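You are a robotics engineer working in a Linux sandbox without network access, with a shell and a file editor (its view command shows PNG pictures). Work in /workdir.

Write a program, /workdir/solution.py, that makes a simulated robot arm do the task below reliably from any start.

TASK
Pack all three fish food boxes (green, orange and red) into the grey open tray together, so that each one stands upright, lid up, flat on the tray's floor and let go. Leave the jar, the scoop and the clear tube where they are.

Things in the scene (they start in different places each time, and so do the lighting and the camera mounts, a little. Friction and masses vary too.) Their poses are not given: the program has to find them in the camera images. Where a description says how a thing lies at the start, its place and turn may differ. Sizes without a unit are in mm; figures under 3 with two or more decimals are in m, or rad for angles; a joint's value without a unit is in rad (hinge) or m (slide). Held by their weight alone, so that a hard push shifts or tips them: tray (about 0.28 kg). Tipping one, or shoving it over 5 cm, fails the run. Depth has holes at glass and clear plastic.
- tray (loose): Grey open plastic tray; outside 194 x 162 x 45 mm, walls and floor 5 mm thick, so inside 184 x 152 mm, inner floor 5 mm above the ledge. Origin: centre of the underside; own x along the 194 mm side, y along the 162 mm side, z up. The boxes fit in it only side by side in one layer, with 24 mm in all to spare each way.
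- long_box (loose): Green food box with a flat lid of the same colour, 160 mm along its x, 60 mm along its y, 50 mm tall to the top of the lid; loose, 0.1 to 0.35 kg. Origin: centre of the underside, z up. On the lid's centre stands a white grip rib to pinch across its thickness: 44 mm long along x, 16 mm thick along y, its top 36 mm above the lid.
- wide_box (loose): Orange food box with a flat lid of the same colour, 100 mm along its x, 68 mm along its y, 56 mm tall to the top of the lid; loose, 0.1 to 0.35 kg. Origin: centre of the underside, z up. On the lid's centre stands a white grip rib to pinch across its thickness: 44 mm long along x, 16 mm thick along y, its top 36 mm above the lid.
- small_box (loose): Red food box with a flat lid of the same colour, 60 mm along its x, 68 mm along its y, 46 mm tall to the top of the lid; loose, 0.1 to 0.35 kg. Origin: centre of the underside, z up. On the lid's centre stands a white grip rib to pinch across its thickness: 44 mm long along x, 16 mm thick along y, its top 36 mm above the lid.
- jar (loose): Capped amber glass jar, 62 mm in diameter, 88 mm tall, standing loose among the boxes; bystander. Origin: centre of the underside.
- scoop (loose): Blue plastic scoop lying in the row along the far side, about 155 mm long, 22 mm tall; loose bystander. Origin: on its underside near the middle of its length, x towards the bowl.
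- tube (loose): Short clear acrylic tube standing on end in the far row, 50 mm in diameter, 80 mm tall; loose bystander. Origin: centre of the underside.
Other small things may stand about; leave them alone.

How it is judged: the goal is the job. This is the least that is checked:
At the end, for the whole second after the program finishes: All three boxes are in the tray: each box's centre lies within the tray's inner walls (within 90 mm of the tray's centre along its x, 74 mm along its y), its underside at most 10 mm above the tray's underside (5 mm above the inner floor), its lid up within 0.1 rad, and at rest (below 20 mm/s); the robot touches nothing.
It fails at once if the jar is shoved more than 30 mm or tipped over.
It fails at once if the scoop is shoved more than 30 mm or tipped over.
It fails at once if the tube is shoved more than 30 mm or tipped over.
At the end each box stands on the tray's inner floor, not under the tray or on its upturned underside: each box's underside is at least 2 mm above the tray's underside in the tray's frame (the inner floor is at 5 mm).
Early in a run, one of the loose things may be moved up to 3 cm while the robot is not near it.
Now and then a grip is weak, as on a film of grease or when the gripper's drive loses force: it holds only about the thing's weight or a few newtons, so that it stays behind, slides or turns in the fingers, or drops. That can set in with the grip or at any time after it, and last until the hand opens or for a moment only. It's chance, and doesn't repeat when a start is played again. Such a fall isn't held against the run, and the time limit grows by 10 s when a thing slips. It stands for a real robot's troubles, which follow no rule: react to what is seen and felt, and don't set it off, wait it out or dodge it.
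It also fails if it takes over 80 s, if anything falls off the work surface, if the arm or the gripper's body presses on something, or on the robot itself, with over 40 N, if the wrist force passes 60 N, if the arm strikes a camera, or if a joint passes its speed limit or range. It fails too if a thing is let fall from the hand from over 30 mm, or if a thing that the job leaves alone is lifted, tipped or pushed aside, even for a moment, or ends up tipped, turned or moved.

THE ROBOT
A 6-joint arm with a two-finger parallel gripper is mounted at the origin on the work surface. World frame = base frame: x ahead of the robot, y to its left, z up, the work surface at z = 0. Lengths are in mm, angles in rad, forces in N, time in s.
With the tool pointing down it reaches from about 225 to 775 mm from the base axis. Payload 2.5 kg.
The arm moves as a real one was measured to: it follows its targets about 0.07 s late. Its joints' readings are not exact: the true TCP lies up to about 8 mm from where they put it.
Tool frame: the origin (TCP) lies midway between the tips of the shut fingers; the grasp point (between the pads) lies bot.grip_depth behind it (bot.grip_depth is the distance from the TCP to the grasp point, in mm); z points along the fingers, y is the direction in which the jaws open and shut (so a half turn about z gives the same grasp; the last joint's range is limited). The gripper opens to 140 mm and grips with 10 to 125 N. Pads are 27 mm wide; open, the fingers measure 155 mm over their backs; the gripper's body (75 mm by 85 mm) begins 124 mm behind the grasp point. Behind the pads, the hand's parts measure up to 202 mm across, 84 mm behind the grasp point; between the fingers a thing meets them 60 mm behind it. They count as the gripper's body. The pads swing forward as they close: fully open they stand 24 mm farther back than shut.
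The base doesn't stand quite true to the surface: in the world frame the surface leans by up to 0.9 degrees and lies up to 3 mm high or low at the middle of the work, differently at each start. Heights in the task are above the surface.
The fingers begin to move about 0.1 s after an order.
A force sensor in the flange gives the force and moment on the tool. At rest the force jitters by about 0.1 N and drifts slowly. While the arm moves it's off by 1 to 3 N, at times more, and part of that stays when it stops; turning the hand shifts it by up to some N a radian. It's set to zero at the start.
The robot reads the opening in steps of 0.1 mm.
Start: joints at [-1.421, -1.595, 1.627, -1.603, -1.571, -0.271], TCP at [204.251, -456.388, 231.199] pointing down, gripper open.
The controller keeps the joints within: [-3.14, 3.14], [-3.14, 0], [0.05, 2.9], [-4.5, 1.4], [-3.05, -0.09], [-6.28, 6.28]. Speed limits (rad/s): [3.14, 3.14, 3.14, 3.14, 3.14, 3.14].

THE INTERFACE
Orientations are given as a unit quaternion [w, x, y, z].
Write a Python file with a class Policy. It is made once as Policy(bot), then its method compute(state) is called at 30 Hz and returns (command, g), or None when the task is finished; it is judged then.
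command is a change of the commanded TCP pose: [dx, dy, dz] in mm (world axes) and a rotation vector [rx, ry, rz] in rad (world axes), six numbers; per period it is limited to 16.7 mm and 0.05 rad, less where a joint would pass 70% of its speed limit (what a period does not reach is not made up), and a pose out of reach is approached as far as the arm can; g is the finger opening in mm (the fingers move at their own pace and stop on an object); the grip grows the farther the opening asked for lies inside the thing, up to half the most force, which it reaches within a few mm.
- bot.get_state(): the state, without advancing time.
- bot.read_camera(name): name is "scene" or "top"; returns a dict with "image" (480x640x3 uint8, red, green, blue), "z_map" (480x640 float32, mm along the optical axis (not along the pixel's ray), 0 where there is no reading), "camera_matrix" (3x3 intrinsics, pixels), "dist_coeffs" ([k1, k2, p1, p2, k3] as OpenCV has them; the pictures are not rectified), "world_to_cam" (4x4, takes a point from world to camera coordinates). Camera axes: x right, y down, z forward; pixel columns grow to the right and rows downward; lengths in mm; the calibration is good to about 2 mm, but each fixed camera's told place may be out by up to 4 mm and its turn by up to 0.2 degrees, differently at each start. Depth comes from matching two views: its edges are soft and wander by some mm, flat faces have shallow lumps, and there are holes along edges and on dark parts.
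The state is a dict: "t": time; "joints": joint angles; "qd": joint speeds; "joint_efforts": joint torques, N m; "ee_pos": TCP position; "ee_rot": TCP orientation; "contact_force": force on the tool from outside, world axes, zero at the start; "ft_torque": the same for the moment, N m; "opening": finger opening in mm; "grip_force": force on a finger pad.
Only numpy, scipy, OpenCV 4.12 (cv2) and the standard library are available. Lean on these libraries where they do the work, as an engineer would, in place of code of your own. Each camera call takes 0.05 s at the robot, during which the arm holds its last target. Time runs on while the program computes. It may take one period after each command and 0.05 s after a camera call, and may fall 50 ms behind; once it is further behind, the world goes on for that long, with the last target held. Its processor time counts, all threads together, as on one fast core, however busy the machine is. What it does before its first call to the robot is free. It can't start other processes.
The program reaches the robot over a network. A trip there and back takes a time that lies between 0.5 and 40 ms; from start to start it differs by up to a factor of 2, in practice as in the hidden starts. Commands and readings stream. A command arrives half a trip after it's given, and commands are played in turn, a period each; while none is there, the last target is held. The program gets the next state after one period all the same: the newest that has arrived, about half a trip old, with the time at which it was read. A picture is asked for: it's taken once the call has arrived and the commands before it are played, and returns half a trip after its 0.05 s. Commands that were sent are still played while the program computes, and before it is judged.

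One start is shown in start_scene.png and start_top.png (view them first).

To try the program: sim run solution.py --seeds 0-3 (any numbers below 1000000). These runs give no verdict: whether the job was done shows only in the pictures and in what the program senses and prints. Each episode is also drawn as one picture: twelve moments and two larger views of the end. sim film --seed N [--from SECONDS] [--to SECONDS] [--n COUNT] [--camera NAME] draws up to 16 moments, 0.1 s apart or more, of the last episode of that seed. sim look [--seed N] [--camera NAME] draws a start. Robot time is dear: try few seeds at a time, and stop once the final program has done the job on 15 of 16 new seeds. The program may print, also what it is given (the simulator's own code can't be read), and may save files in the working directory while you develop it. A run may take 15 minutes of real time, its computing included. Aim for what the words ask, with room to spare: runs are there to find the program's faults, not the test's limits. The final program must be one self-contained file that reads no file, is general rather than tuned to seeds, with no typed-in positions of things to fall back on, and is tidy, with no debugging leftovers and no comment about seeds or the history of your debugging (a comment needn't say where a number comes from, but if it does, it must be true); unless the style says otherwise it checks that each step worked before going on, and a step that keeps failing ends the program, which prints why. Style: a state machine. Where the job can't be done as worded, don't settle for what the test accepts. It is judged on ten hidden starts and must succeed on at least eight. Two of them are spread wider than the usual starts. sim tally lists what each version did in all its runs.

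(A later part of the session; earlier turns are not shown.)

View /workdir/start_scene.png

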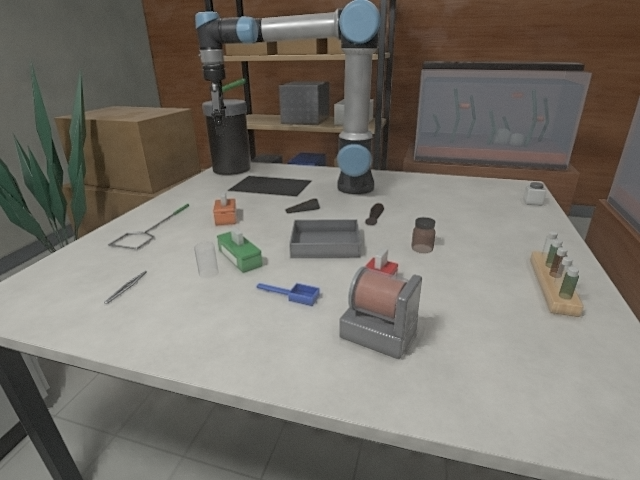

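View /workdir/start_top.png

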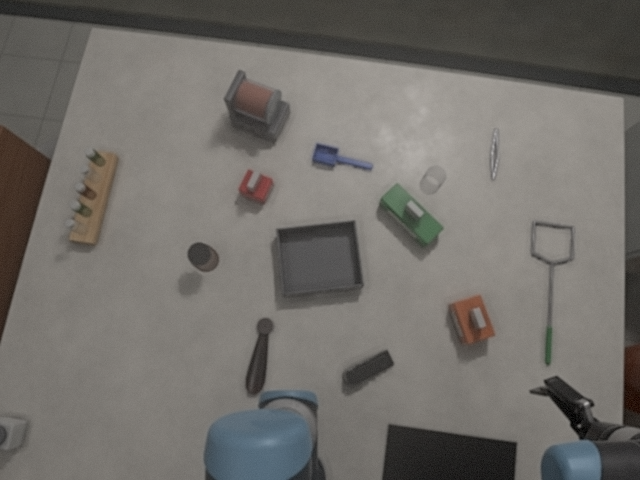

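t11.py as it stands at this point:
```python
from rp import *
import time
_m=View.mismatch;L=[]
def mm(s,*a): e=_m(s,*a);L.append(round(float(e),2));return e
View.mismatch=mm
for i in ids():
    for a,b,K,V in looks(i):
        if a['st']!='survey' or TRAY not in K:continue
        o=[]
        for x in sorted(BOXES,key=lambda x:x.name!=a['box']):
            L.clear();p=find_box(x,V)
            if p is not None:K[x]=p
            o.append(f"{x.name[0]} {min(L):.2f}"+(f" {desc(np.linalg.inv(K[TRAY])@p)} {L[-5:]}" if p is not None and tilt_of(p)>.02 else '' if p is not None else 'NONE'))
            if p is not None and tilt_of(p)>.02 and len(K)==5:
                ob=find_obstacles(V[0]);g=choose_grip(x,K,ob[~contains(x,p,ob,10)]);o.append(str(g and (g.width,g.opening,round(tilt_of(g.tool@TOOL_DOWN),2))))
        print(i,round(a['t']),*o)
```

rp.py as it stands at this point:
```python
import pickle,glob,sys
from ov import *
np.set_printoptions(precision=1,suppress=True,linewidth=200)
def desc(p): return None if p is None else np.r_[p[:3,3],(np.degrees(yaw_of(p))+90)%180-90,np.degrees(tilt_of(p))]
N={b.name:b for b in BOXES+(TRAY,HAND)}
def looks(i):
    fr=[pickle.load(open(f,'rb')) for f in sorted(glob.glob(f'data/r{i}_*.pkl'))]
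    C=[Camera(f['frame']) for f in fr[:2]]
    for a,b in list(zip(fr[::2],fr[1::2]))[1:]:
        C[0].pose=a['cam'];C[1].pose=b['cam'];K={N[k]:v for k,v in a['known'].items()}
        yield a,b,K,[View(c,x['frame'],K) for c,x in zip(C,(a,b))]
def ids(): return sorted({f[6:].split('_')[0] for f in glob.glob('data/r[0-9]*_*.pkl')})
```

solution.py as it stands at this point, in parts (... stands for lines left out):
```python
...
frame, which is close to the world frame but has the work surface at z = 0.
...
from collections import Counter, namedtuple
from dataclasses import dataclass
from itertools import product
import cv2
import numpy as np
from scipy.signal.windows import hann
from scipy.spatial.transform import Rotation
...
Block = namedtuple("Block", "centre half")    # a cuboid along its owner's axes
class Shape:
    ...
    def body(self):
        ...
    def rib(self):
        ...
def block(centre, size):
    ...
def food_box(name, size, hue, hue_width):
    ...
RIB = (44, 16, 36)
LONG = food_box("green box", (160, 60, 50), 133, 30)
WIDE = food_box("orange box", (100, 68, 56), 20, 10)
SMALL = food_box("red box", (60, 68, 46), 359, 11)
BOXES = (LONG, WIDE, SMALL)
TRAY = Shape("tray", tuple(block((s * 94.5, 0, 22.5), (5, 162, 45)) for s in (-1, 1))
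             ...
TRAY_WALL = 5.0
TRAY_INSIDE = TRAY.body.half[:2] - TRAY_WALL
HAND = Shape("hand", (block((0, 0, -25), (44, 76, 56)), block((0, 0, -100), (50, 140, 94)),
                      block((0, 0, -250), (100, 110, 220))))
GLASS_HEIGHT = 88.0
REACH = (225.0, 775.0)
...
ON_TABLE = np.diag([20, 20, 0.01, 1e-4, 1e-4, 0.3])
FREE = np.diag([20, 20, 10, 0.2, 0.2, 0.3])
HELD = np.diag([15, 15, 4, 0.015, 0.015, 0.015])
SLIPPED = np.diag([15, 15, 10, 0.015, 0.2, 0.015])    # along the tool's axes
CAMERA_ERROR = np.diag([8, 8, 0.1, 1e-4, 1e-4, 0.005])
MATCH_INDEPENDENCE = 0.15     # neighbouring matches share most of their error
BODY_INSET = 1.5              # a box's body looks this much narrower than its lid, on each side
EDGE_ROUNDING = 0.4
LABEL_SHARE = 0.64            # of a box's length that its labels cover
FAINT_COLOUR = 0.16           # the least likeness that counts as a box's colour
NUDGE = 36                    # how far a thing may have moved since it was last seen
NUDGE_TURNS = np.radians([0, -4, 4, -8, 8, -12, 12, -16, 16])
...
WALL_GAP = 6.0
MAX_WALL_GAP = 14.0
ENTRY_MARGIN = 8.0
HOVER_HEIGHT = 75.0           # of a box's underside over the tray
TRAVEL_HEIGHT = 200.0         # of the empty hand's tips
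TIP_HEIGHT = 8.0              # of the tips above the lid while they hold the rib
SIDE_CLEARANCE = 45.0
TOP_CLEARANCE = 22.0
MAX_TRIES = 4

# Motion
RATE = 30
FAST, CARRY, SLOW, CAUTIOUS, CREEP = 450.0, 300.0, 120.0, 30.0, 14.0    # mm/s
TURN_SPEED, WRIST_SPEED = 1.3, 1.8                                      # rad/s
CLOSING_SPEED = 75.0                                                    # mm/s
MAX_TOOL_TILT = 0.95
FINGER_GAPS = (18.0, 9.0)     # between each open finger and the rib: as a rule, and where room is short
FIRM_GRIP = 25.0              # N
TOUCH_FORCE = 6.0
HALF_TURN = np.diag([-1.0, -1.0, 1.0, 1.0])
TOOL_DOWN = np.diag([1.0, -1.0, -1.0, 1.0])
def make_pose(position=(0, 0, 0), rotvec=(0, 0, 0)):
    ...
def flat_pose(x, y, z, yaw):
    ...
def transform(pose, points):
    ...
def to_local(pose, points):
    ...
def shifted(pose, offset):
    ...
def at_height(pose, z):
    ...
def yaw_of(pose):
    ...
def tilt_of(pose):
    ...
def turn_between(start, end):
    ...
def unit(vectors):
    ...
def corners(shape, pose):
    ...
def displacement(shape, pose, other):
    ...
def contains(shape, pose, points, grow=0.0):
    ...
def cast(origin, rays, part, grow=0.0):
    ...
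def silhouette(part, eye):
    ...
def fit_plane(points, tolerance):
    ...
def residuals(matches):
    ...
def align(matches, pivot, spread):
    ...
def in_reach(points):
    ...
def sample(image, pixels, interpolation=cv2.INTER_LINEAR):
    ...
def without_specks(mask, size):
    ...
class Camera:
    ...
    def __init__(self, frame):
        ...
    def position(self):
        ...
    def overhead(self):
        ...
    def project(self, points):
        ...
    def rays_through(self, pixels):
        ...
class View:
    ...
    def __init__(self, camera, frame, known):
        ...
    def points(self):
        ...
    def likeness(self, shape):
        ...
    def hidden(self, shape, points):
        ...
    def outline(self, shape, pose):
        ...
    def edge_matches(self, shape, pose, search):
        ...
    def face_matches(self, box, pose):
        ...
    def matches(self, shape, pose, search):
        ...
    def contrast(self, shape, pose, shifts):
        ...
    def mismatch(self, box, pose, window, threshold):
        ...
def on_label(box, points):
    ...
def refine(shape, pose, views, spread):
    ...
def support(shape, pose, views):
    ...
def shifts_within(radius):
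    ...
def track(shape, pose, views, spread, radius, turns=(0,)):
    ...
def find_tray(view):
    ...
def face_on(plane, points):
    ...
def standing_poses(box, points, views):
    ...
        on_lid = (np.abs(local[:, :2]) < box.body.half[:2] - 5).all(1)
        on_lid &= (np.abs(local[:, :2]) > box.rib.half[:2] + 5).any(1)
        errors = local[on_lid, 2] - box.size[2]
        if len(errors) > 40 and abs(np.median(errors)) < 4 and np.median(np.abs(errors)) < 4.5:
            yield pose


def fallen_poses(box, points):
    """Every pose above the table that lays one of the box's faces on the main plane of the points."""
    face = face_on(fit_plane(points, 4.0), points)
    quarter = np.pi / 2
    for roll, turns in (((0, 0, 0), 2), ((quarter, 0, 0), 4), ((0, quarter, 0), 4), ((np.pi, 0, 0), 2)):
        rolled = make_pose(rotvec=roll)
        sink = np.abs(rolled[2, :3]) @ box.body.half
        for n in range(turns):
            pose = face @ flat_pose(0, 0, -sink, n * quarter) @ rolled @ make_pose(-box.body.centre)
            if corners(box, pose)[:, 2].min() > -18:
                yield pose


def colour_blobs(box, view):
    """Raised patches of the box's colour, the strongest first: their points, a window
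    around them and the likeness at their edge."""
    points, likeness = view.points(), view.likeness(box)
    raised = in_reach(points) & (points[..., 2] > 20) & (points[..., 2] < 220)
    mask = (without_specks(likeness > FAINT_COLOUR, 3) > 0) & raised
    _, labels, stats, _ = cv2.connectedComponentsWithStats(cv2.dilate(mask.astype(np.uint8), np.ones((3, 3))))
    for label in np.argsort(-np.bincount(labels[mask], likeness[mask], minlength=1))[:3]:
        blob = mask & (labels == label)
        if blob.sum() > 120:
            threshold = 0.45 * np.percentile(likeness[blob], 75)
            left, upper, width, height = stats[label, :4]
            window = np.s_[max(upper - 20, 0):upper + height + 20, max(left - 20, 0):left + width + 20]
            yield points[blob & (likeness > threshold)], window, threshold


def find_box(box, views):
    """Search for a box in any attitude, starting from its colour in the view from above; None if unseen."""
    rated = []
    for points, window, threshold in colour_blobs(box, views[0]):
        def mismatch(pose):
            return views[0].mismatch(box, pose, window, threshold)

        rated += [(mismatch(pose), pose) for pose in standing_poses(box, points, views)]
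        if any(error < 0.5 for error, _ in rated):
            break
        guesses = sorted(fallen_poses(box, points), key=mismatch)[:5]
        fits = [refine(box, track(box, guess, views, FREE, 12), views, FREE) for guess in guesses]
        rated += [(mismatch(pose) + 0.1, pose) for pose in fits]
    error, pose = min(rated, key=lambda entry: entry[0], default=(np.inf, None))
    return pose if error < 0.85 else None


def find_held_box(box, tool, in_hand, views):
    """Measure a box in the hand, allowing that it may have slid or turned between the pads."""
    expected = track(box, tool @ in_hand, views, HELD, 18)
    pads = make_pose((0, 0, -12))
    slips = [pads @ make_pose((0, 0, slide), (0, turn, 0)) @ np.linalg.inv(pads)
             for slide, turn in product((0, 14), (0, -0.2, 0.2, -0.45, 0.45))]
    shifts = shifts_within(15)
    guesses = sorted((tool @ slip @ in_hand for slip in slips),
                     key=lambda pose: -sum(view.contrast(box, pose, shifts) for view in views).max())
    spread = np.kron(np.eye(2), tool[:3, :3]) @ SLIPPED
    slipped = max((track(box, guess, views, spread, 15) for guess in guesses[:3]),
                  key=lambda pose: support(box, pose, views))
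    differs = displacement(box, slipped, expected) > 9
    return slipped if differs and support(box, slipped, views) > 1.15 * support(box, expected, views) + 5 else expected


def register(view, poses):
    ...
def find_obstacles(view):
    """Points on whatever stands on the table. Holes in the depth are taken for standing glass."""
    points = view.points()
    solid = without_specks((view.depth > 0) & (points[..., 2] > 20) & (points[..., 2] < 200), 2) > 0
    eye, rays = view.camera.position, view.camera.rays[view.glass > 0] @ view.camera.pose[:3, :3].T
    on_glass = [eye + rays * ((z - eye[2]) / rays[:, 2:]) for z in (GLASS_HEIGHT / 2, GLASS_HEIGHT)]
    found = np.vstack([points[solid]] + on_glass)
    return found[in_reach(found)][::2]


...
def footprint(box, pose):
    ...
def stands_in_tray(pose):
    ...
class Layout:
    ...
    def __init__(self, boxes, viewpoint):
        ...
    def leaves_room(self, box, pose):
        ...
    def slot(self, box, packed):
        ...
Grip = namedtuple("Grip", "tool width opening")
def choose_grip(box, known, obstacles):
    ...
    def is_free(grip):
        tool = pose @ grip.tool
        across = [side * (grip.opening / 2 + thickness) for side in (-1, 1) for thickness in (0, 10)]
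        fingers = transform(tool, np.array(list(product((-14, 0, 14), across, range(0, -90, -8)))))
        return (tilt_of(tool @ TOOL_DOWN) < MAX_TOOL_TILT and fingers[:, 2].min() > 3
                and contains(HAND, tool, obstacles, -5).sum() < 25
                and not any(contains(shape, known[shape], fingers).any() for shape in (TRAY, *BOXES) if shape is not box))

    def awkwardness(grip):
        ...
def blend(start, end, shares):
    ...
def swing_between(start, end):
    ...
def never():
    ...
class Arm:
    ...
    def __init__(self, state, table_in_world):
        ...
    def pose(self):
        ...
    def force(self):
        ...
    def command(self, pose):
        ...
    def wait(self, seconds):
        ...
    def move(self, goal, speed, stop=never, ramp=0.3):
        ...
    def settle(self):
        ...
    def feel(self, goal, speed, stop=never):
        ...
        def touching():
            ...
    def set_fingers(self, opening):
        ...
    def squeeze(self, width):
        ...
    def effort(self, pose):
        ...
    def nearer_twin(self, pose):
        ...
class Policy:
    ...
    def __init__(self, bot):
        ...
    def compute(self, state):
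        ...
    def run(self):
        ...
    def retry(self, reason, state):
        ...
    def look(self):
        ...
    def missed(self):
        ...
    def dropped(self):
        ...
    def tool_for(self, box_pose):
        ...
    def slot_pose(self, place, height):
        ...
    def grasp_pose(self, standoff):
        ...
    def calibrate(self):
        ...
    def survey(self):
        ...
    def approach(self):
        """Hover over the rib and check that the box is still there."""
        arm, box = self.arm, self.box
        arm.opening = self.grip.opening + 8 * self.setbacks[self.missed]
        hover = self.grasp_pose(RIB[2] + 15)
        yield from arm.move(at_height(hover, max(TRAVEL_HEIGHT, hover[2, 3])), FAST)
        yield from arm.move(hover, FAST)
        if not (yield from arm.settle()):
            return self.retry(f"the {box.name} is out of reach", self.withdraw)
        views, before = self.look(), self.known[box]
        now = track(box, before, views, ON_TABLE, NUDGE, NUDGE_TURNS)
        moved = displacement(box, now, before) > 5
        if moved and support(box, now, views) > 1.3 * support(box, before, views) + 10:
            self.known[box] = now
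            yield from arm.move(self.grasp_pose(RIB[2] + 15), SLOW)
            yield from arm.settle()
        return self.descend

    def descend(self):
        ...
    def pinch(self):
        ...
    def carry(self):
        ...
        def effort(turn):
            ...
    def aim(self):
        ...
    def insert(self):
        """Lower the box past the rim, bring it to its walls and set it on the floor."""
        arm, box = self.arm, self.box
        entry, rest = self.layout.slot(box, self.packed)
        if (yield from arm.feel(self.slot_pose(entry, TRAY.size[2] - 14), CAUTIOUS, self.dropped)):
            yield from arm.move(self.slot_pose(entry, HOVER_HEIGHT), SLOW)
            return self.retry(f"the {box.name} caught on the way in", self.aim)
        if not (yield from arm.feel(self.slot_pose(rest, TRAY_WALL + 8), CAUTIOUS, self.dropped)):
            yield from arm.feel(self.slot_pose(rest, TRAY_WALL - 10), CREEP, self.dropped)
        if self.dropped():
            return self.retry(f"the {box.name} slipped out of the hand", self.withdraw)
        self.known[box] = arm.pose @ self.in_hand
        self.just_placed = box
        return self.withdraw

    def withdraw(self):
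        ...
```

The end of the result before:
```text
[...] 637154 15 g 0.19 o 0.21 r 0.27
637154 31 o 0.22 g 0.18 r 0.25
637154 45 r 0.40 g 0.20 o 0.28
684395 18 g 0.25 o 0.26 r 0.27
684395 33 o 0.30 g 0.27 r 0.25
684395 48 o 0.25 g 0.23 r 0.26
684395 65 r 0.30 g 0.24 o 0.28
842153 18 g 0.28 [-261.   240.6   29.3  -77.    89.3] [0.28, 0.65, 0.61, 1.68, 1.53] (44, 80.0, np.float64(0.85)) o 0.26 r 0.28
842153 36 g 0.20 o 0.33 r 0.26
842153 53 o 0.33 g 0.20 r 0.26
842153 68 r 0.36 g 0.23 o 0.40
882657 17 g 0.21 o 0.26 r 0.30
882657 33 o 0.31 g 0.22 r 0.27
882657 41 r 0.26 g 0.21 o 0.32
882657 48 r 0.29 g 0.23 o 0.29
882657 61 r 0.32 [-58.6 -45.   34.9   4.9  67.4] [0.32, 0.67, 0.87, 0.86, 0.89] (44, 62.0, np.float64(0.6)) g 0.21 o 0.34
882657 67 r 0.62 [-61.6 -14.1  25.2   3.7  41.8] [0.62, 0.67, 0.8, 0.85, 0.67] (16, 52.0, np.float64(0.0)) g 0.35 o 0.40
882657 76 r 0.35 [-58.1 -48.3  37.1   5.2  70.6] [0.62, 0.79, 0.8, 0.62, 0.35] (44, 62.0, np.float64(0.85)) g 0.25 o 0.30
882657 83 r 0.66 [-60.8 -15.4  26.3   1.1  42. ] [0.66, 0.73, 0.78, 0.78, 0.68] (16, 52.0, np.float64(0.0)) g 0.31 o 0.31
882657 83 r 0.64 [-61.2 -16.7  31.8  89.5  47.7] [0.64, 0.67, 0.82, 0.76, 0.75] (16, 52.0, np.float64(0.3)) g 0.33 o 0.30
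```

```bash
cd /workdir; python3 - <<'E'
s=open('solution.py').read()
def rep(a,b):
    global s
    assert s.count(a)==1,a
    s=s.replace(a,b)
a=s.index("def fallen_poses(");b=s.index("def colour_blobs(")
s=s[:a]+'''def fallen_poses(box, points):
    """Poses above the table that lay one of the box's faces on or near the main plane of the points."""
    face = face_on(fit_plane(points, 4.0), points)
    quarter = np.pi / 2
    leans = ((0, 0, 0), (0.5, 0, 0), (-0.5, 0, 0), (0, 0.5, 0), (0, -0.5, 0))
    for roll, turns in (((0, 0, 0), 2), ((quarter, 0, 0), 4), ((0, quarter, 0), 4), ((np.pi, 0, 0), 2)):
        rolled = make_pose(rotvec=roll) @ make_pose(-box.body.centre)
        sink = np.abs(rolled[2, :3]) @ box.body.half
        for n, lean in product(range(turns), leans):
            pose = face @ make_pose((0, 0, -sink), lean) @ flat_pose(0, 0, 0, n * quarter) @ rolled
            if corners(box, pose)[:, 2].min() > -18:
                yield pose


'''+s[b:]
rep('''        rated += [(mismatch(pose), pose) for pose in standing_poses(box, points, views)]
''','''        standing = list(standing_poses(box, points, views))
        rated += [(mismatch(pose), pose) for pose in standing]
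''')
rep('''        guesses = sorted(fallen_poses(box, points), key=mismatch)[:5]
        fits = [refine(box, track(box, guess, views, FREE, 12), views, FREE) for guess in guesses]
        rated += [(mismatch(pose) + 0.1, pose) for pose in fits]
''','''        guesses = sorted(fallen_poses(box, points), key=mismatch)[:16]
        fits = sorted((track(box, guess, views[:1], FREE, 15) for guess in guesses), key=mismatch)[:4]
        fits = [refine(box, pose, views, FREE) for pose in fits]
        rated += [(mismatch(pose) + 0.1, pose) for pose in fits if not standing or tilt_of(pose) > 0.2]
        if any(error < 0.5 for error, _ in rated):
            break
''')
open('solution.py','w').write(s)
E
time python3 t11.py | grep -e '\[' -e NONE
```

```text
842153 18 g 0.28 [-261.1  240.5   29.3  -77.    89.3] [1.76, 0.28, 0.28, 0.6, 0.56] (44, 80.0, np.float64(0.85)) o 0.26 r 0.28
882657 61 r 0.28 [-59.8 -45.8  35.1   0.1  67.9] [0.75, 0.29, 0.28, 0.31, 0.71] (44, 62.0, np.float64(0.6)) g 0.20 o 0.34
882657 67 r 0.33 [-59.2 -47.8  36.3   0.2  68.7] [0.85, 0.33, 0.66, 0.65, 0.62] (44, 62.0, np.float64(0.6)) g 0.22 o 0.36
882657 76 r 0.32 [-58.9 -48.   36.2   2.7  69.2] [0.75, 0.32, 0.62, 0.63, 0.64] (44, 62.0, np.float64(0.6)) g 0.24 o 0.30
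882657 83 r 0.34 [-60.2 -51.3  37.9  -1.4  72.5] [0.96, 0.34, 0.78, 0.66, 0.77] None g 0.21 o 0.31
882657 83 r 0.43 [-59.4 -49.9  37.    1.4  70.2] [0.8, 0.43, 0.82, 0.63, 0.72] (44, 62.0, np.float64(0.6)) g 0.24 o 0.30

real	0m15.427s
user	0m18.740s
sys	0m0.348s
```

```bash
cd /workdir; cat > t12.py <<'E'
from rp import *
rng=np.random.default_rng(0);H=[];A=[];T=[]
for i in ids():
    for a,b,K,V in looks(i):
        if a['st']=='aim':
            x=N[a['box']];tool=K[HAND];true=find_held_box(x,tool,a['in_hand'],V);ih=np.linalg.inv(tool)@true
            for _ in range(2):
                pads=make_pose((0,0,-12));sl,tu=rng.uniform(0,18),rng.uniform(-.5,.5)*rng.integers(2)
                g=make_pose(np.r_[rng.normal(0,4,2),0])@np.linalg.inv(pads@make_pose((0,0,sl),(0,tu,0))@np.linalg.inv(pads))@ih
                r=find_held_box(x,tool,g,V);d=np.linalg.inv(true)@r;H.append(displacement(x,r,true))
                if H[-1]>7:print('held',i,x.name,round(sl),round(tu,2),desc(d))
            K[x]=true;t0=track(TRAY,K[TRAY],V,ON_TABLE,NUDGE,NUDGE_TURNS);an=rng.uniform(0,7)
            g=shifted(t0,(30*np.cos(an),30*np.sin(an),0))@flat_pose(0,0,0,rng.uniform(-.2,.2));T.append(displacement(TRAY,track(TRAY,g,V,ON_TABLE,NUDGE,NUDGE_TURNS),t0))
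        if a['st']=='approach' and tilt_of(K[N[a['box']]])<.02:
            x=N[a['box']];t0=K[x];an=rng.uniform(0,7);g=shifted(t0,(30*np.cos(an),30*np.sin(an),0))@flat_pose(0,0,0,rng.uniform(-.2,.2))
            n=track(x,g,V,ON_TABLE,NUDGE,NUDGE_TURNS);ok=support(x,n,V)>1.3*support(x,g,V)+10;A.append(displacement(x,n if ok else g,t0))
            if A[-1]>7:print('appr',i,x.name,ok,desc(n)-desc(t0),support(x,n,V),support(x,g,V),support(x,t0,V))
for X in(H,T,A):print(len(X),np.percentile(X,[50,80,90,100]))
for f in sorted(glob.glob('data/cap_*.pkl')):
    d=pickle.load(open(f,'rb'));o=[]
    for sat,gain in((1,1),(.45,1),(1,.45),(.8,1.6)):
        x=dict(d['top'][0]);im=x['image'].astype(float);m=im.mean(2,keepdims=True);x['image']=np.clip((m+(im-m)*sat)*gain+rng.normal(0,1.5,im.shape),0,255).astype(np.uint8)
        K={};v=View(Camera(x),x,K);P=[find_box(b,[v]) for b in BOXES]+[find_tray(v)]
        if not o:P0=P
        o.append(np.array([99 if p is None else min(displacement(b,p,q),displacement(b,p@HALF_TURN,q)) if tilt_of(p)<.02 and b!=TRAY else np.linalg.norm(p[:3,3]-q[:3,3]) for b,p,q in zip(BOXES+(TRAY,),P,P0)]))
    print(*o[1:],find_obstacles(v)[:,2].max())
E
(cat solution.py devtail.py; echo "SC='rim';SC_BOX=SMALL;SC_OFF=(0,28)"; cat scen.py) > sc.py; python3 t12.py; sim run sc.py --seeds 6
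```

```text
held 325790 red box 12 0.15 [ 1.4  1.1 -0.6  0.   6.4]
held 331570 orange box 17 -0.13 [-3.2 -0.4  3.2  0.1  6.8]
held 842153 green box 1 0.21 [ 0.2  6.6  1.7  0.1 10.9]
held 842153 red box 7 -0.17 [ 0.5  1.8 -1.7  0.1  4.5]
held 882657 orange box 1 -0.15 [ 3.1 -0.1 -1.4 -0.3  6.3]
64 [ 0.7  1.3  5.6 10.1]
32 [0.2 0.4 0.4 1.2]
25 [1.3 1.6 2.1 2.8]
[0.4 0.5 1.3 0. ] [0.5 0.5 0.6 0. ] [0.8 0.3 0.2 0. ] 1167.8475341796875
[0.4 0.8 0.6 0. ] [0.3 0.4 1.1 0. ] [0.3 0.3 0.5 0. ] 1146.9478759765625
[0.3 0.4 0.9 0. ] [0.5 1.2 0.7 0. ] [0.2 1.1 0.6 0. ] 1174.089599609375
[0.4 0.7 0.7 0. ] [0.6 0.9 0.5 0. ] [0.3 1.2 0.2 0. ] 1174.098388671875
[0.2 1.1 5.5 0. ] [0.6 0.9 0.3 0. ] [0.1 0.5 0.3 0. ] 1179.8946533203125
[0.2 0.8 0.6 0. ] [0.3 0.7 0.3 0. ] [0.3 0.2 0.3 0. ] 1156.65478515625
[0.3 1.1 0.2 0. ] [0.5 0.9 0.4 0. ] [0.2 0.8 0.3 0. ] 1161.4359130859375
[0.4 0.6 0.4 0. ] [0.6 1.3 0.4 0. ] [0.4 0.3 0.2 0. ] 1153.050537109375
seed 6: ran (64.79 s, 3.06 s of it while the program computed)
  peaks (forces smoothed over 0.04 s; joint_speed as a share of its limit): {'wrist_N': 21.08, 'joint_speed': 0.58}
  printed:
    id 464690
    0.5 survey T[516.8 -29.   -0.   85.8   0. ] g[245.5  16.7  -0.  -86.9   0. ] o[-190.4 -113.3    0.    24.9    0. ] r[-371.8   60.4    0.    18.4    0. ]
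       grip 16 0.0 0.0
    11.0 aim corr [-1.9  8.9 -0.4  1.  -1.1] tray [-0.5  0.4  0. ]
    14.5 insert at [-0.1 39.8  3.5 -0.   0. ]
    17.2 survey T[516.1 -29.   -0.   85.9   0. ] g[ 0.9 39.3  5.  -0.4  0. ] o[-190.7 -113.7    0.    24.9    0. ] r[-371.9   60.2    0.    18.2    0. ]
       grip 16 0.0 0.0
    26.0 aim corr [-2.8 -0.8 -1.6  0.3 -0.1] tray [0.2 0.5 0.1]
    29.5 insert at [ 36.  -33.7   3.3  -0.    0. ]
    32.5 survey T[515.9 -29.1  -0.   85.9   0. ] g[ 1.1 40.   5.   0.4  0. ] o[ 38.2 -36.9   5.    4.2   0. ] r[-371.8   59.6    0.    17.9    0. ]
       grip 16 0.0 0.0
    40.9 aim corr [-2.8  0.  -0.2  0.5 -0.3] tray [0.3 0.2 0.2]
    staged
    42.8 insert at [-53.2 -61.7  45.   -0.    0.1]
    45.5 survey T[516.  -29.2  -0.   86.    0. ] g[ 1.2 41.   5.  -0.3  0. ] o[ 37.5 -37.5   5.    2.1   0. ] r[-58.4 -47.2  37.3   2.2  71.5]
       grip 44 0.85 0.41
    57.0 aim corr [-5.8  8.7 -1.   1.8 -0.7] tray [ 0.1  0.4 -0.1]
    60.0 insert at [-52.8 -33.1  10.3   0.    0.1]
    All three boxes stand in the tray.
    62.8 survey T[516.1 -29.3  -0.   86.    0. ] g[-0.  42.1  5.  -1.8  0. ] o[ 37.6 -38.1   5.    1.5   0. ] r[-50.8 -38.9   5.    4.1   0. ]
seed 6 drawn, picture: /workdir/pics/film_18_6.png
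1 run
```

```bash
cd /workdir; python3 - <<'E'
s=open('solution.py').read()
def rep(a,b):
    global s
    assert s.count(a)==1,a
    s=s.replace(a,b)
rep("(points[..., 2] < 200), 2) > 0","(points[..., 2] < 200), 3) > 0")
rep("TOP_CLEARANCE = 22.0","TOP_CLEARANCE = 30.0")
rep("tool @ in_hand, views, HELD, 18)","tool @ in_hand, views, HELD, 24)")
rep("1.3 * support(box, before, views) + 10","1.15 * support(box, before, views) + 8")
rep('''        if not (yield from arm.feel(self.slot_pose(rest, TRAY_WALL + 8), CAUTIOUS, self.dropped)):
            yield from arm.feel(self.slot_pose(rest, TRAY_WALL - 10), CREEP, self.dropped)
''','''        if (yield from arm.feel(self.slot_pose(rest, TRAY_WALL + 7), CAUTIOUS, self.dropped)):
            yield from arm.settle()
        below_floor = at_height(arm.target, self.slot_pose(rest, TRAY_WALL - 12)[2, 3])
        landed = yield from arm.feel(below_floor, CREEP, self.dropped)
''')
rep('''        self.known[box] = arm.pose @ self.in_hand
''','''        if not landed:
            print(f"No floor was felt under the {box.name}; the cameras will check it.")
        self.known[box] = arm.pose @ self.in_hand
''')
rep('''        across = [side * (grip.opening''','''        others = [shape for shape in (TRAY, *BOXES) if shape is not box]
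        across = [side * (grip.opening''')
rep("for shape in (TRAY, *BOXES) if shape is not box))","for shape in others))")
open('solution.py','w').write(s)
E
awk 'length>120{print FILENAME": "FNR}' solution.py; python3 t12.py | tail -8; sed -n '/^class Policy/,$p' solution.py; cat solution.py devtail.py > dev.py; sim run dev.py --seeds 100-103
```

```text
[0.9 0.4 0.8 0. ] [1.  1.1 0.7 0. ] [0.5 0.5 0.3 0. ] 199.85629272460938
[0.3 0.8 0.4 0. ] [0.4 0.5 0.4 0. ] [0.2 0.5 0.6 0. ] 199.5328826904297
[0.2 1.1 1.1 0. ] [0.2 0.8 1.  0. ] [0.1 0.4 0.5 0. ] 199.37094116210938
[0.2 1.2 0.5 0. ] [0.4 1.1 0.5 0. ] [0.4 2.  0.6 0. ] 199.94338989257812
[0.3 0.6 0.5 0. ] [0.3 0.6 3.8 0. ] [0.2 0.7 0.3 0. ] 199.8316650390625
[0.4 1.3 0.5 0. ] [0.8 0.5 0.5 0. ] [0.5 0.4 0.4 0. ] 199.94509887695312
[0.7 0.7 0.9 0. ] [0.7 1.8 0.6 0. ] [1.  1.1 0.4 0. ] 198.93356323242188
[0.5 0.4 0.5 0. ] [0.4 0.4 0.7 0. ] [0.  0.7 0.3 0. ] 199.69090270996094
class Policy:
    """calibrate -> survey -> approach -> descend -> pinch -> carry -> aim -> insert -> withdraw -> survey

    Each state is a generator that yields commands and returns the next state, or None to end.
    """

    def __init__(self, bot):
        self.bot = bot
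        self.cameras = {}
        self.arm = None
        self.lookout = None       # a tool pose that leaves the cameras a free view
        self.known = {}           # the last seen pose of each shape
        self.obstacles = None     # points on everything but the box being handled
        self.layout = None
        self.packed = {}          # poses in the tray's frame of the boxes that may stay
        self.box = None           # the box being handled
        self.grip = None
        self.in_hand = None       # the box's pose in the tool's frame
        self.in_slot = None       # the box's turn in the tray: none or a half
        self.just_placed = None   # a box whose placing is still to be checked
        self.setbacks = Counter()
        self.commands = self.run()

    def compute(self, state):
        if self.arm:
            self.arm.state = state
        return next(self.commands, None)

    def run(self):
        state = self.calibrate
        while state:
            state = yield from state()

    def retry(self, reason, state):
        """Go on with the state, unless the same thing has gone wrong too often."""
        self.setbacks[reason] += 1
        if self.setbacks[reason] < MAX_TRIES:
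            print(f"Trying again: {reason}.")
            return state
        print(f"Giving up: {reason} ({MAX_TRIES} times).")
        return None

    def look(self):
        self.known[HAND] = self.arm.pose
        return [View(camera, self.bot.read_camera(name), self.known) for name, camera in self.cameras.items()]

    @property
    def missed(self):
        return f"the fingers missed the {self.box.name}'s rib"

    def dropped(self):
        return self.arm.state["opening"] < self.grip.width - 6

    def tool_for(self, box_pose):
        return box_pose @ np.linalg.inv(self.in_hand)

    def slot_pose(self, place, height):
        """The tool pose that holds the box square in the tray, its underside at a height."""
        return self.tool_for(self.known[TRAY] @ flat_pose(*place, height, self.in_slot))

    def grasp_pose(self, standoff):
        return self.arm.nearer_twin(self.known[self.box] @ self.grip.tool @ make_pose((0, 0, -standoff)))

    def calibrate(self):
        """Tie both cameras and the arm to the table."""
        frames = {name: self.bot.read_camera(name) for name in ("top", "scene")}
        self.cameras = {name: Camera(frame) for name, frame in frames.items()}
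        found = {}
        top, scene = (View(self.cameras[name], frame, found) for name, frame in frames.items())
        for box in BOXES:
            pose = find_box(box, [top])
            if pose is not None:
                found[box] = pose
        if not found:
            return self.retry("no box is to be seen", self.calibrate)
        register(scene, found)
        self.known = found
        a, b = (camera.told_pose @ np.linalg.inv(camera.pose) for camera in self.cameras.values())
        turn = Rotation.from_matrix([a[:3, :3], b[:3, :3]]).mean().as_rotvec()
        self.arm = Arm(self.bot.get_state(), make_pose((a[:3, 3] + b[:3, 3]) / 2, turn))
        self.lookout = self.arm.pose
        yield from self.arm.wait(1 / RATE)
        return self.survey

    def survey(self):
        """Find everything, see which boxes are packed and choose the next."""
        yield from self.arm.settle()
        views = self.look()
        tray = self.known[TRAY] if TRAY in self.known else find_tray(views[0])
        if tray is None:
            return self.retry("the tray is not to be seen", self.survey)
        self.known[TRAY] = tray = track(TRAY, tray, views, ON_TABLE, NUDGE, NUDGE_TURNS)
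        for box in sorted(BOXES, key=lambda box: box is not self.box):
            pose = find_box(box, views)
            if pose is None:
                return self.retry(f"the {box.name} is not to be seen", self.survey)
            self.known[box] = pose

        poses = {box: np.linalg.inv(tray) @ self.known[box] for box in BOXES}
        inside = [box for box in BOXES if stands_in_tray(poses[box])]
        if len(inside) == len(BOXES):
            print("All three boxes stand in the tray.")
            return None
        self.layout = self.layout or Layout(poses, to_local(tray, self.cameras["scene"].position))
        self.packed = {box: poses[box] for box in inside if self.layout.leaves_room(box, poses[box])}
        # A box that lies in or on the tray is in the others' way, so it goes first, the highest before all.
        astray = [box for box in BOXES if box not in self.packed and poses[box][2, 3] > TRAY_WALL / 2]
        waiting = sorted(astray, key=lambda box: -poses[box][2, 3]) + [box for box in BOXES if box not in self.packed]
        self.box = box = waiting[0]

        obstacles = find_obstacles(views[0])
        self.obstacles = obstacles[~contains(box, self.known[box], obstacles, 10)]
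        self.grip = choose_grip(box, self.known, self.obstacles)
        if self.grip is None:
            return self.retry(f"the {box.name} lies so that its rib can't be reached", self.survey)
        placed, self.just_placed = self.just_placed, None
        if placed and placed not in self.packed:
            return self.retry(f"the {placed.name} didn't end up in its place", self.approach)
        return self.approach

    def approach(self):
        """Hover over the rib and check that the box is still there."""
        arm, box = self.arm, self.box
        arm.opening = self.grip.opening + 8 * self.setbacks[self.missed]
        hover = self.grasp_pose(RIB[2] + 15)
        yield from arm.move(at_height(hover, max(TRAVEL_HEIGHT, hover[2, 3])), FAST)
        yield from arm.move(hover, FAST)
        if not (yield from arm.settle()):
            return self.retry(f"the {box.name} is out of reach", self.withdraw)
        views, before = self.look(), self.known[box]
        now = track(box, before, views, ON_TABLE, NUDGE, NUDGE_TURNS)
        moved = displacement(box, now, before) > 5
        if moved and support(box, now, views) > 1.15 * support(box, before, views) + 8:
            self.known[box] = now
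            yield from arm.move(self.grasp_pose(RIB[2] + 15), SLOW)
            yield from arm.settle()
        return self.descend

    def descend(self):
        """Lower the fingers on either side of the rib. A touch near the end is the lid."""
        arm = self.arm
        if (yield from arm.feel(self.grasp_pose(0), CAUTIOUS)):
            if np.linalg.norm(arm.target[:3, 3] - self.grasp_pose(0)[:3, 3]) > 14:
                return self.retry(self.missed, self.withdraw)
            yield from arm.move(arm.target @ make_pose((0, 0, -4)), SLOW, ramp=0.1)
        return self.pinch

    def pinch(self):
        """Close on the rib and check that it is held firmly."""
        arm, box = self.arm, self.box
        yield from arm.squeeze(self.grip.width)
        if abs(arm.state["opening"] - self.grip.width) > 5:
            return self.retry(self.missed, self.withdraw)
        if arm.state["grip_force"] < FIRM_GRIP:
            yield from arm.set_fingers(self.grip.opening)
            return self.retry(f"the grip on the {box.name} is weak", self.pinch)
        self.in_hand = np.linalg.inv(arm.pose) @ self.known.pop(box)
        return self.carry

    def carry(self):
        """Lift the box clear of everything on its way and bring it over its place."""
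        arm, box = self.arm, self.box
        entry, _ = self.layout.slot(box, self.packed)

        def effort(turn):
            """A slanted hand had better lean back towards the robot."""
            tool = self.tool_for(self.known[TRAY] @ flat_pose(*entry, HOVER_HEIGHT, turn))
            return arm.effort(tool) - 2 * tool[:2, 2] @ unit(tool[:2, 3])

        self.in_slot = min((0, np.pi), key=effort)
        start, over = arm.target, self.slot_pose(entry, HOVER_HEIGHT)
        height = over[2, 3]
        for tool in blend(start, over, np.linspace(0, 1, 25)):
            solid = corners(box, tool @ self.in_hand)
            plan = flat_pose(*tool[:2, 3], 0, yaw_of(tool @ self.in_hand))
            local, others = to_local(plan, solid)[:, :2], to_local(plan, self.obstacles)[:, :2]
            below = ((others > local.min(0) - SIDE_CLEARANCE) & (others < local.max(0) + SIDE_CLEARANCE)).all(1)
            hang = tool[2, 3] - solid[:, 2].min()
            height = max(height, self.obstacles[below, 2].max(initial=0) + TOP_CLEARANCE + hang)
        for tool in (at_height(start, height), at_height(over, height), over):
            if (yield from arm.move(tool, CARRY, self.dropped, ramp=0.4)):
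                return self.retry(f"the {box.name} slipped out of the hand", self.withdraw)
        return self.aim

    def aim(self):
        """Measure the hanging box against the tray and line it up with its place, until it is lined up."""
        arm, box = self.arm, self.box
        entry, _ = self.layout.slot(box, self.packed)
        yield from arm.settle()
        for _ in range(3):
            views = self.look()
            if self.dropped():
                return self.retry(f"the {box.name} slipped out of the hand", self.withdraw)
            tool = self.known[HAND]
            self.known[box] = find_held_box(box, tool, self.in_hand, views)
            self.known[TRAY] = track(TRAY, self.known[TRAY], views, ON_TABLE, NUDGE, NUDGE_TURNS)
            self.in_hand = np.linalg.inv(tool) @ self.known.pop(box)
            goal = self.slot_pose(entry, HOVER_HEIGHT)
            error = displacement(box, goal @ self.in_hand, tool @ self.in_hand)
            if tilt_of(goal @ TOOL_DOWN) > MAX_TOOL_TILT:
                print(f"Giving up: the {box.name} has turned too far in the hand to be set upright.")
                return None
            yield from arm.move(goal, SLOW, ramp=0.2)
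            yield from arm.settle()
            if error < 6:
                break
        return self.insert

    def insert(self):
        """Lower the box past the rim, bring it to its walls and set it on the floor."""
        arm, box = self.arm, self.box
        entry, rest = self.layout.slot(box, self.packed)
        if (yield from arm.feel(self.slot_pose(entry, TRAY.size[2] - 14), CAUTIOUS, self.dropped)):
            yield from arm.move(self.slot_pose(entry, HOVER_HEIGHT), SLOW)
            return self.retry(f"the {box.name} caught on the way in", self.aim)
        if (yield from arm.feel(self.slot_pose(rest, TRAY_WALL + 7), CAUTIOUS, self.dropped)):
            yield from arm.settle()
        below_floor = at_height(arm.target, self.slot_pose(rest, TRAY_WALL - 12)[2, 3])
        landed = yield from arm.feel(below_floor, CREEP, self.dropped)
        if self.dropped():
            return self.retry(f"the {box.name} slipped out of the hand", self.withdraw)
        if not landed:
            print(f"No floor was felt under the {box.name}; the cameras will check it.")
        self.known[box] = arm.pose @ self.in_hand
        self.just_placed = box
        return self.withdraw

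    def withdraw(self):
        """Let go, back away from the box and move out of the cameras' way."""
        arm = self.arm
        yield from arm.set_fingers(max(arm.opening, self.grip.width + 2 * FINGER_GAPS[1] + 6))
        yield from arm.move(arm.target @ make_pose((0, 0, -RIB[2])), FAST, ramp=0.15)
        yield from arm.move(at_height(arm.target, max(TRAVEL_HEIGHT, arm.target[2, 3])), FAST)
        yield from arm.move(arm.nearer_twin(self.lookout), FAST)
        return self.survey
seed 100: ran (50.39 s, 2.05 s of it while the program computed)
  peaks (forces smoothed over 0.04 s; joint_speed as a share of its limit): {'wrist_N': 8.82, 'joint_speed': 0.53}
  printed:
    id 403116
    0.6 survey T[614.6  26.   -0.   75.4   0. ] g[-270.3   85.     0.   -78.5    0. ] o[-383.2  -12.8    0.   -78.6    0. ] r[128.1 207.4   0.   87.    0. ]
    9.1 aim corr [ 0.5  2.8 -2.2  0.2 -0.2] tray [-1.9 -0.5 -0.3]
    12.5 insert at [ 0.1 39.8  3.9  0.   0. ]
    15.6 survey T[612.8  25.7  -0.   75.3   0. ] g[ 0.4 42.1  5.   0.5  0. ] o[-379.2    5.1    0.   -79.1    0. ] r[128.5 206.    0.   87.    0. ]
    25.7 aim corr [-0.1  3.3 -2.8 -0.2 -1. ] tray [-0.3 -0.9 -0.4]
    29.2 insert at [-36.1 -32.4   3.3   0.    0. ]
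    32.3 survey T[612.2  24.6  -0.   74.7   0. ] g[ 1.6 42.6  5.   0.2  0. ] o[-35.2 -31.1   5.    0.    0. ] r[127.4 207.1   0.   87.9   0. ]
    42.1 aim corr [-2.1 -0.1 -2.5  0.3 -0.2] tray [ 0.3 -0.1 -0.3]
    45.3 insert at [ 53.5 -32.    6.1   0.    0. ]
    All three boxes stand in the tray.
    48.6 survey T[612.   24.8  -0.   75.    0. ] g[ 1.2 42.6  5.   0.9  0. ] o[-35.1 -31.1   5.   -0.1   0. ] r[ 54.6 -31.9   5.   -6.    0. ]
seed 101: ran (79.68 s, 3.17 s of it while the program computed)
  peaks (forces smoothed over 0.04 s; joint_speed as a share of its limit): {'wrist_N': 13.1, 'joint_speed': 0.49}
  printed:
    id 381844
    0.6 survey T[523.8   4.4   0.  -87.1   0. ] g[-387.9   85.8   -0.    18.5    0. ] o[361.5 162.5  -0.  -59.6   0. ] r[213.3 -24.3  -0.  -12.3   0. ]
    10.2 aim corr [-2.   0.6 -1.2  1.1 -0.7] tray [ -7.7 -15.2  -0.9]
    13.6 insert at [ 0.  39.7  3.3  0.   0. ]
    Trying again: the green box didn't end up in its place.
    16.4 survey T[502.7 -11.4   0.  -87.1   0. ] g[ 0.6 25.9  5.  -1.5  0. ] o[375.9 140.9   0.  -60.1   0. ] r[228.1 -46.1   0.  -12.    0. ]
    24.2 aim corr [-1.5 -0.9 -1.4  0.3 -0.5] tray [-3.2 -0.5 -0.3]
    27.7 insert at [-0.1 39.6  3.4 -0.   0.1]
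    30.4 survey T[503.2 -11.2   0.  -87.4   0. ] g[ 0.2 42.9  5.   0.   0. ] o[375.1 143.4   0.  -59.4   0. ] r[228.1 -44.3   0.  -12.1   0. ]
    41.4 aim corr [-2.4  8.7 -0.8  0.6 -0.4] tray [-3.7 -0.7  0.1]
    44.8 insert at [ 36.2 -31.9   3.8   0.    0. ]
    Trying again: the orange box didn't end up in its place.
    47.7 survey T[503.5 -11.3   0.  -87.3   0. ] g[ 0.4 42.9  5.  -0.2  0. ] o[ 36.  -28.4   5.    0.5   0. ] r[228.2 -44.6   0.  -12.    0. ]
    55.8 aim corr [-1.8 -1.2 -1.   0.4 -0.2] tray [-4.2 -0.9  0.1]
    59.2 insert at [ 36.  -31.9   3.9   0.    0. ]
    62.2 survey T[502.9 -11.3   0.  -87.5   0. ] g[-0.3 42.4  5.  -0.1  0. ] o[ 36.4 -28.6   5.    0.6   0. ] r[228.3 -44.    0.  -11.5   0. ]
    71.9 aim corr [-1.2  0.4  0.5  0.2 -0.3] tray [-3.8 -0.4 -0.2]
    75.2 insert at [-52.9 -32.3   4.8   0.    0.1]
    All three boxes stand in the tray.
    78.0 survey T[502.8 -11.2   0.  -87.8   0. ] g[ 0.  42.   5.   1.1  0. ] o[ 36.1 -28.6   5.    1.3   0. ] r[-52.1 -29.7   5.    2.4   0. ]
seed 102: ran (51.62 s, 3.02 s of it while the program computed)
  peaks (forces smoothed over 0.04 s; joint_speed as a share of its limit): {'wrist_N': 9.24, 'joint_speed': 0.56}
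  printed:
    id 381807
    0.6 survey T[498.3  27.6  -0.   83.2   0. ] g[-415.   -81.5    0.    85.     0. ] o[-295.5   28.1    0.   -48.6    0. ] r[264.3 -58.2  -0.  -73.8   0. ]
    10.6 aim corr [-0.1  7.3  0.1  1.1 -0.9] tray [-1.  -0.1 -0.1]
    14.1 insert at [-0.  39.7  2.8 -0.   0. ]
    16.9 survey T[497.1  27.6  -0.   83.1   0. ] g[ 0.2 38.2  5.  -0.8  0. ] o[-295.4   26.3    0.   -48.7    0. ] r[264.8 -59.2  -0.  -74.4   0. ]
    25.8 aim corr [-0.2 -0.5 -1.4  0.2 -0.6] tray [ 0.1 -0.4  0.3]
    29.2 insert at [-36.1 -34.6   3.2   0.    0. ]
    32.0 survey T[497.2  27.1  -0.   83.2   0. ] g[ 1.1 39.5  5.  -0.6  0. ] o[-34.5 -39.9   5.    0.1   0. ] r[264.9 -59.3  -0.  -74.4   0. ]
    42.9 aim corr [-0.2  7.8 -1.5  1.6 -0.5] tray [-0.1 -0.   0. ]
    46.3 insert at [ 53.9 -33.8   3.2   0.    0. ]
    All three boxes stand in the tray.
    49.3 survey T[497.1  27.2  -0.   83.1   0. ] g[ 1.1 39.3  5.  -0.8  0. ] o[-34.5 -40.2   5.    0.2   0. ] r[ 54.2 -40.    5.   -1.7   0. ]
seed 103: ran (50.2 s, 1.87 s of it while the program computed)
  peaks (forces smoothed over 0.04 s; joint_speed as a share of its limit): {'wrist_N': 11.97, 'joint_speed': 0.52}
  printed:
    id 381852
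    0.6 survey T[552.5  93.   -0.  -77.1   0. ] g[-470.1  137.8   -0.   -22.8    0. ] o[  72.6 -159.8   -0.   -10.     0. ] r[-426.2  280.1    0.   -73.     0. ]
    9.9 aim corr [-0.5 -0.8 -0.7  0.9 -0.3] tray [-2.9  2.5 -0.3]
    13.3 insert at [-0.1 39.7  3.   0.   0. ]
    16.4 survey T[549.5  93.7  -0.  -76.    0. ] g[ 2.7 39.2  5.  -1.2  0. ] o[  68.2 -163.6   -0.   -11.     0. ] r[-405.5  264.7    0.   -73.6    0. ]
    25.9 aim corr [-1.2 -0.  -0.9  0.6 -0.7] tray [ 0.2  0.1 -0.9]
    29.3 insert at [ 35.8 -34.4   3.4  -0.    0. ]
    32.6 survey T[550.3  93.1  -0.  -76.6   0. ] g[ 2.9 40.3  5.  -0.3  0. ] o[ 36.6 -35.4   5.   -0.4   0. ] r[-407.   261.     0.   -73.2    0. ]
    42.2 aim corr [-0.3  1.7 -2.9  0.5 -0.3] tray [-0.3  0.5  0.2]
    45.4 insert at [-52.8 -33.3   7.1   0.    0. ]
    All three boxes stand in the tray.
    48.5 survey T[550.   93.4  -0.  -76.5   0. ] g[ 3.  39.8  5.   0.4  0. ] o[ 36.1 -35.6   5.   -1.6   0. ] r[-52.4 -34.1   5.   -3.4   0. ]
seed 100 drawn, picture: /workdir/pics/film_22_100.png
seed 101 drawn, picture: /workdir/pics/film_22_101.png
seed 102 drawn, picture: /workdir/pics/film_22_102.png
seed 103 drawn, picture: /workdir/pics/film_22_103.png
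4 run
```

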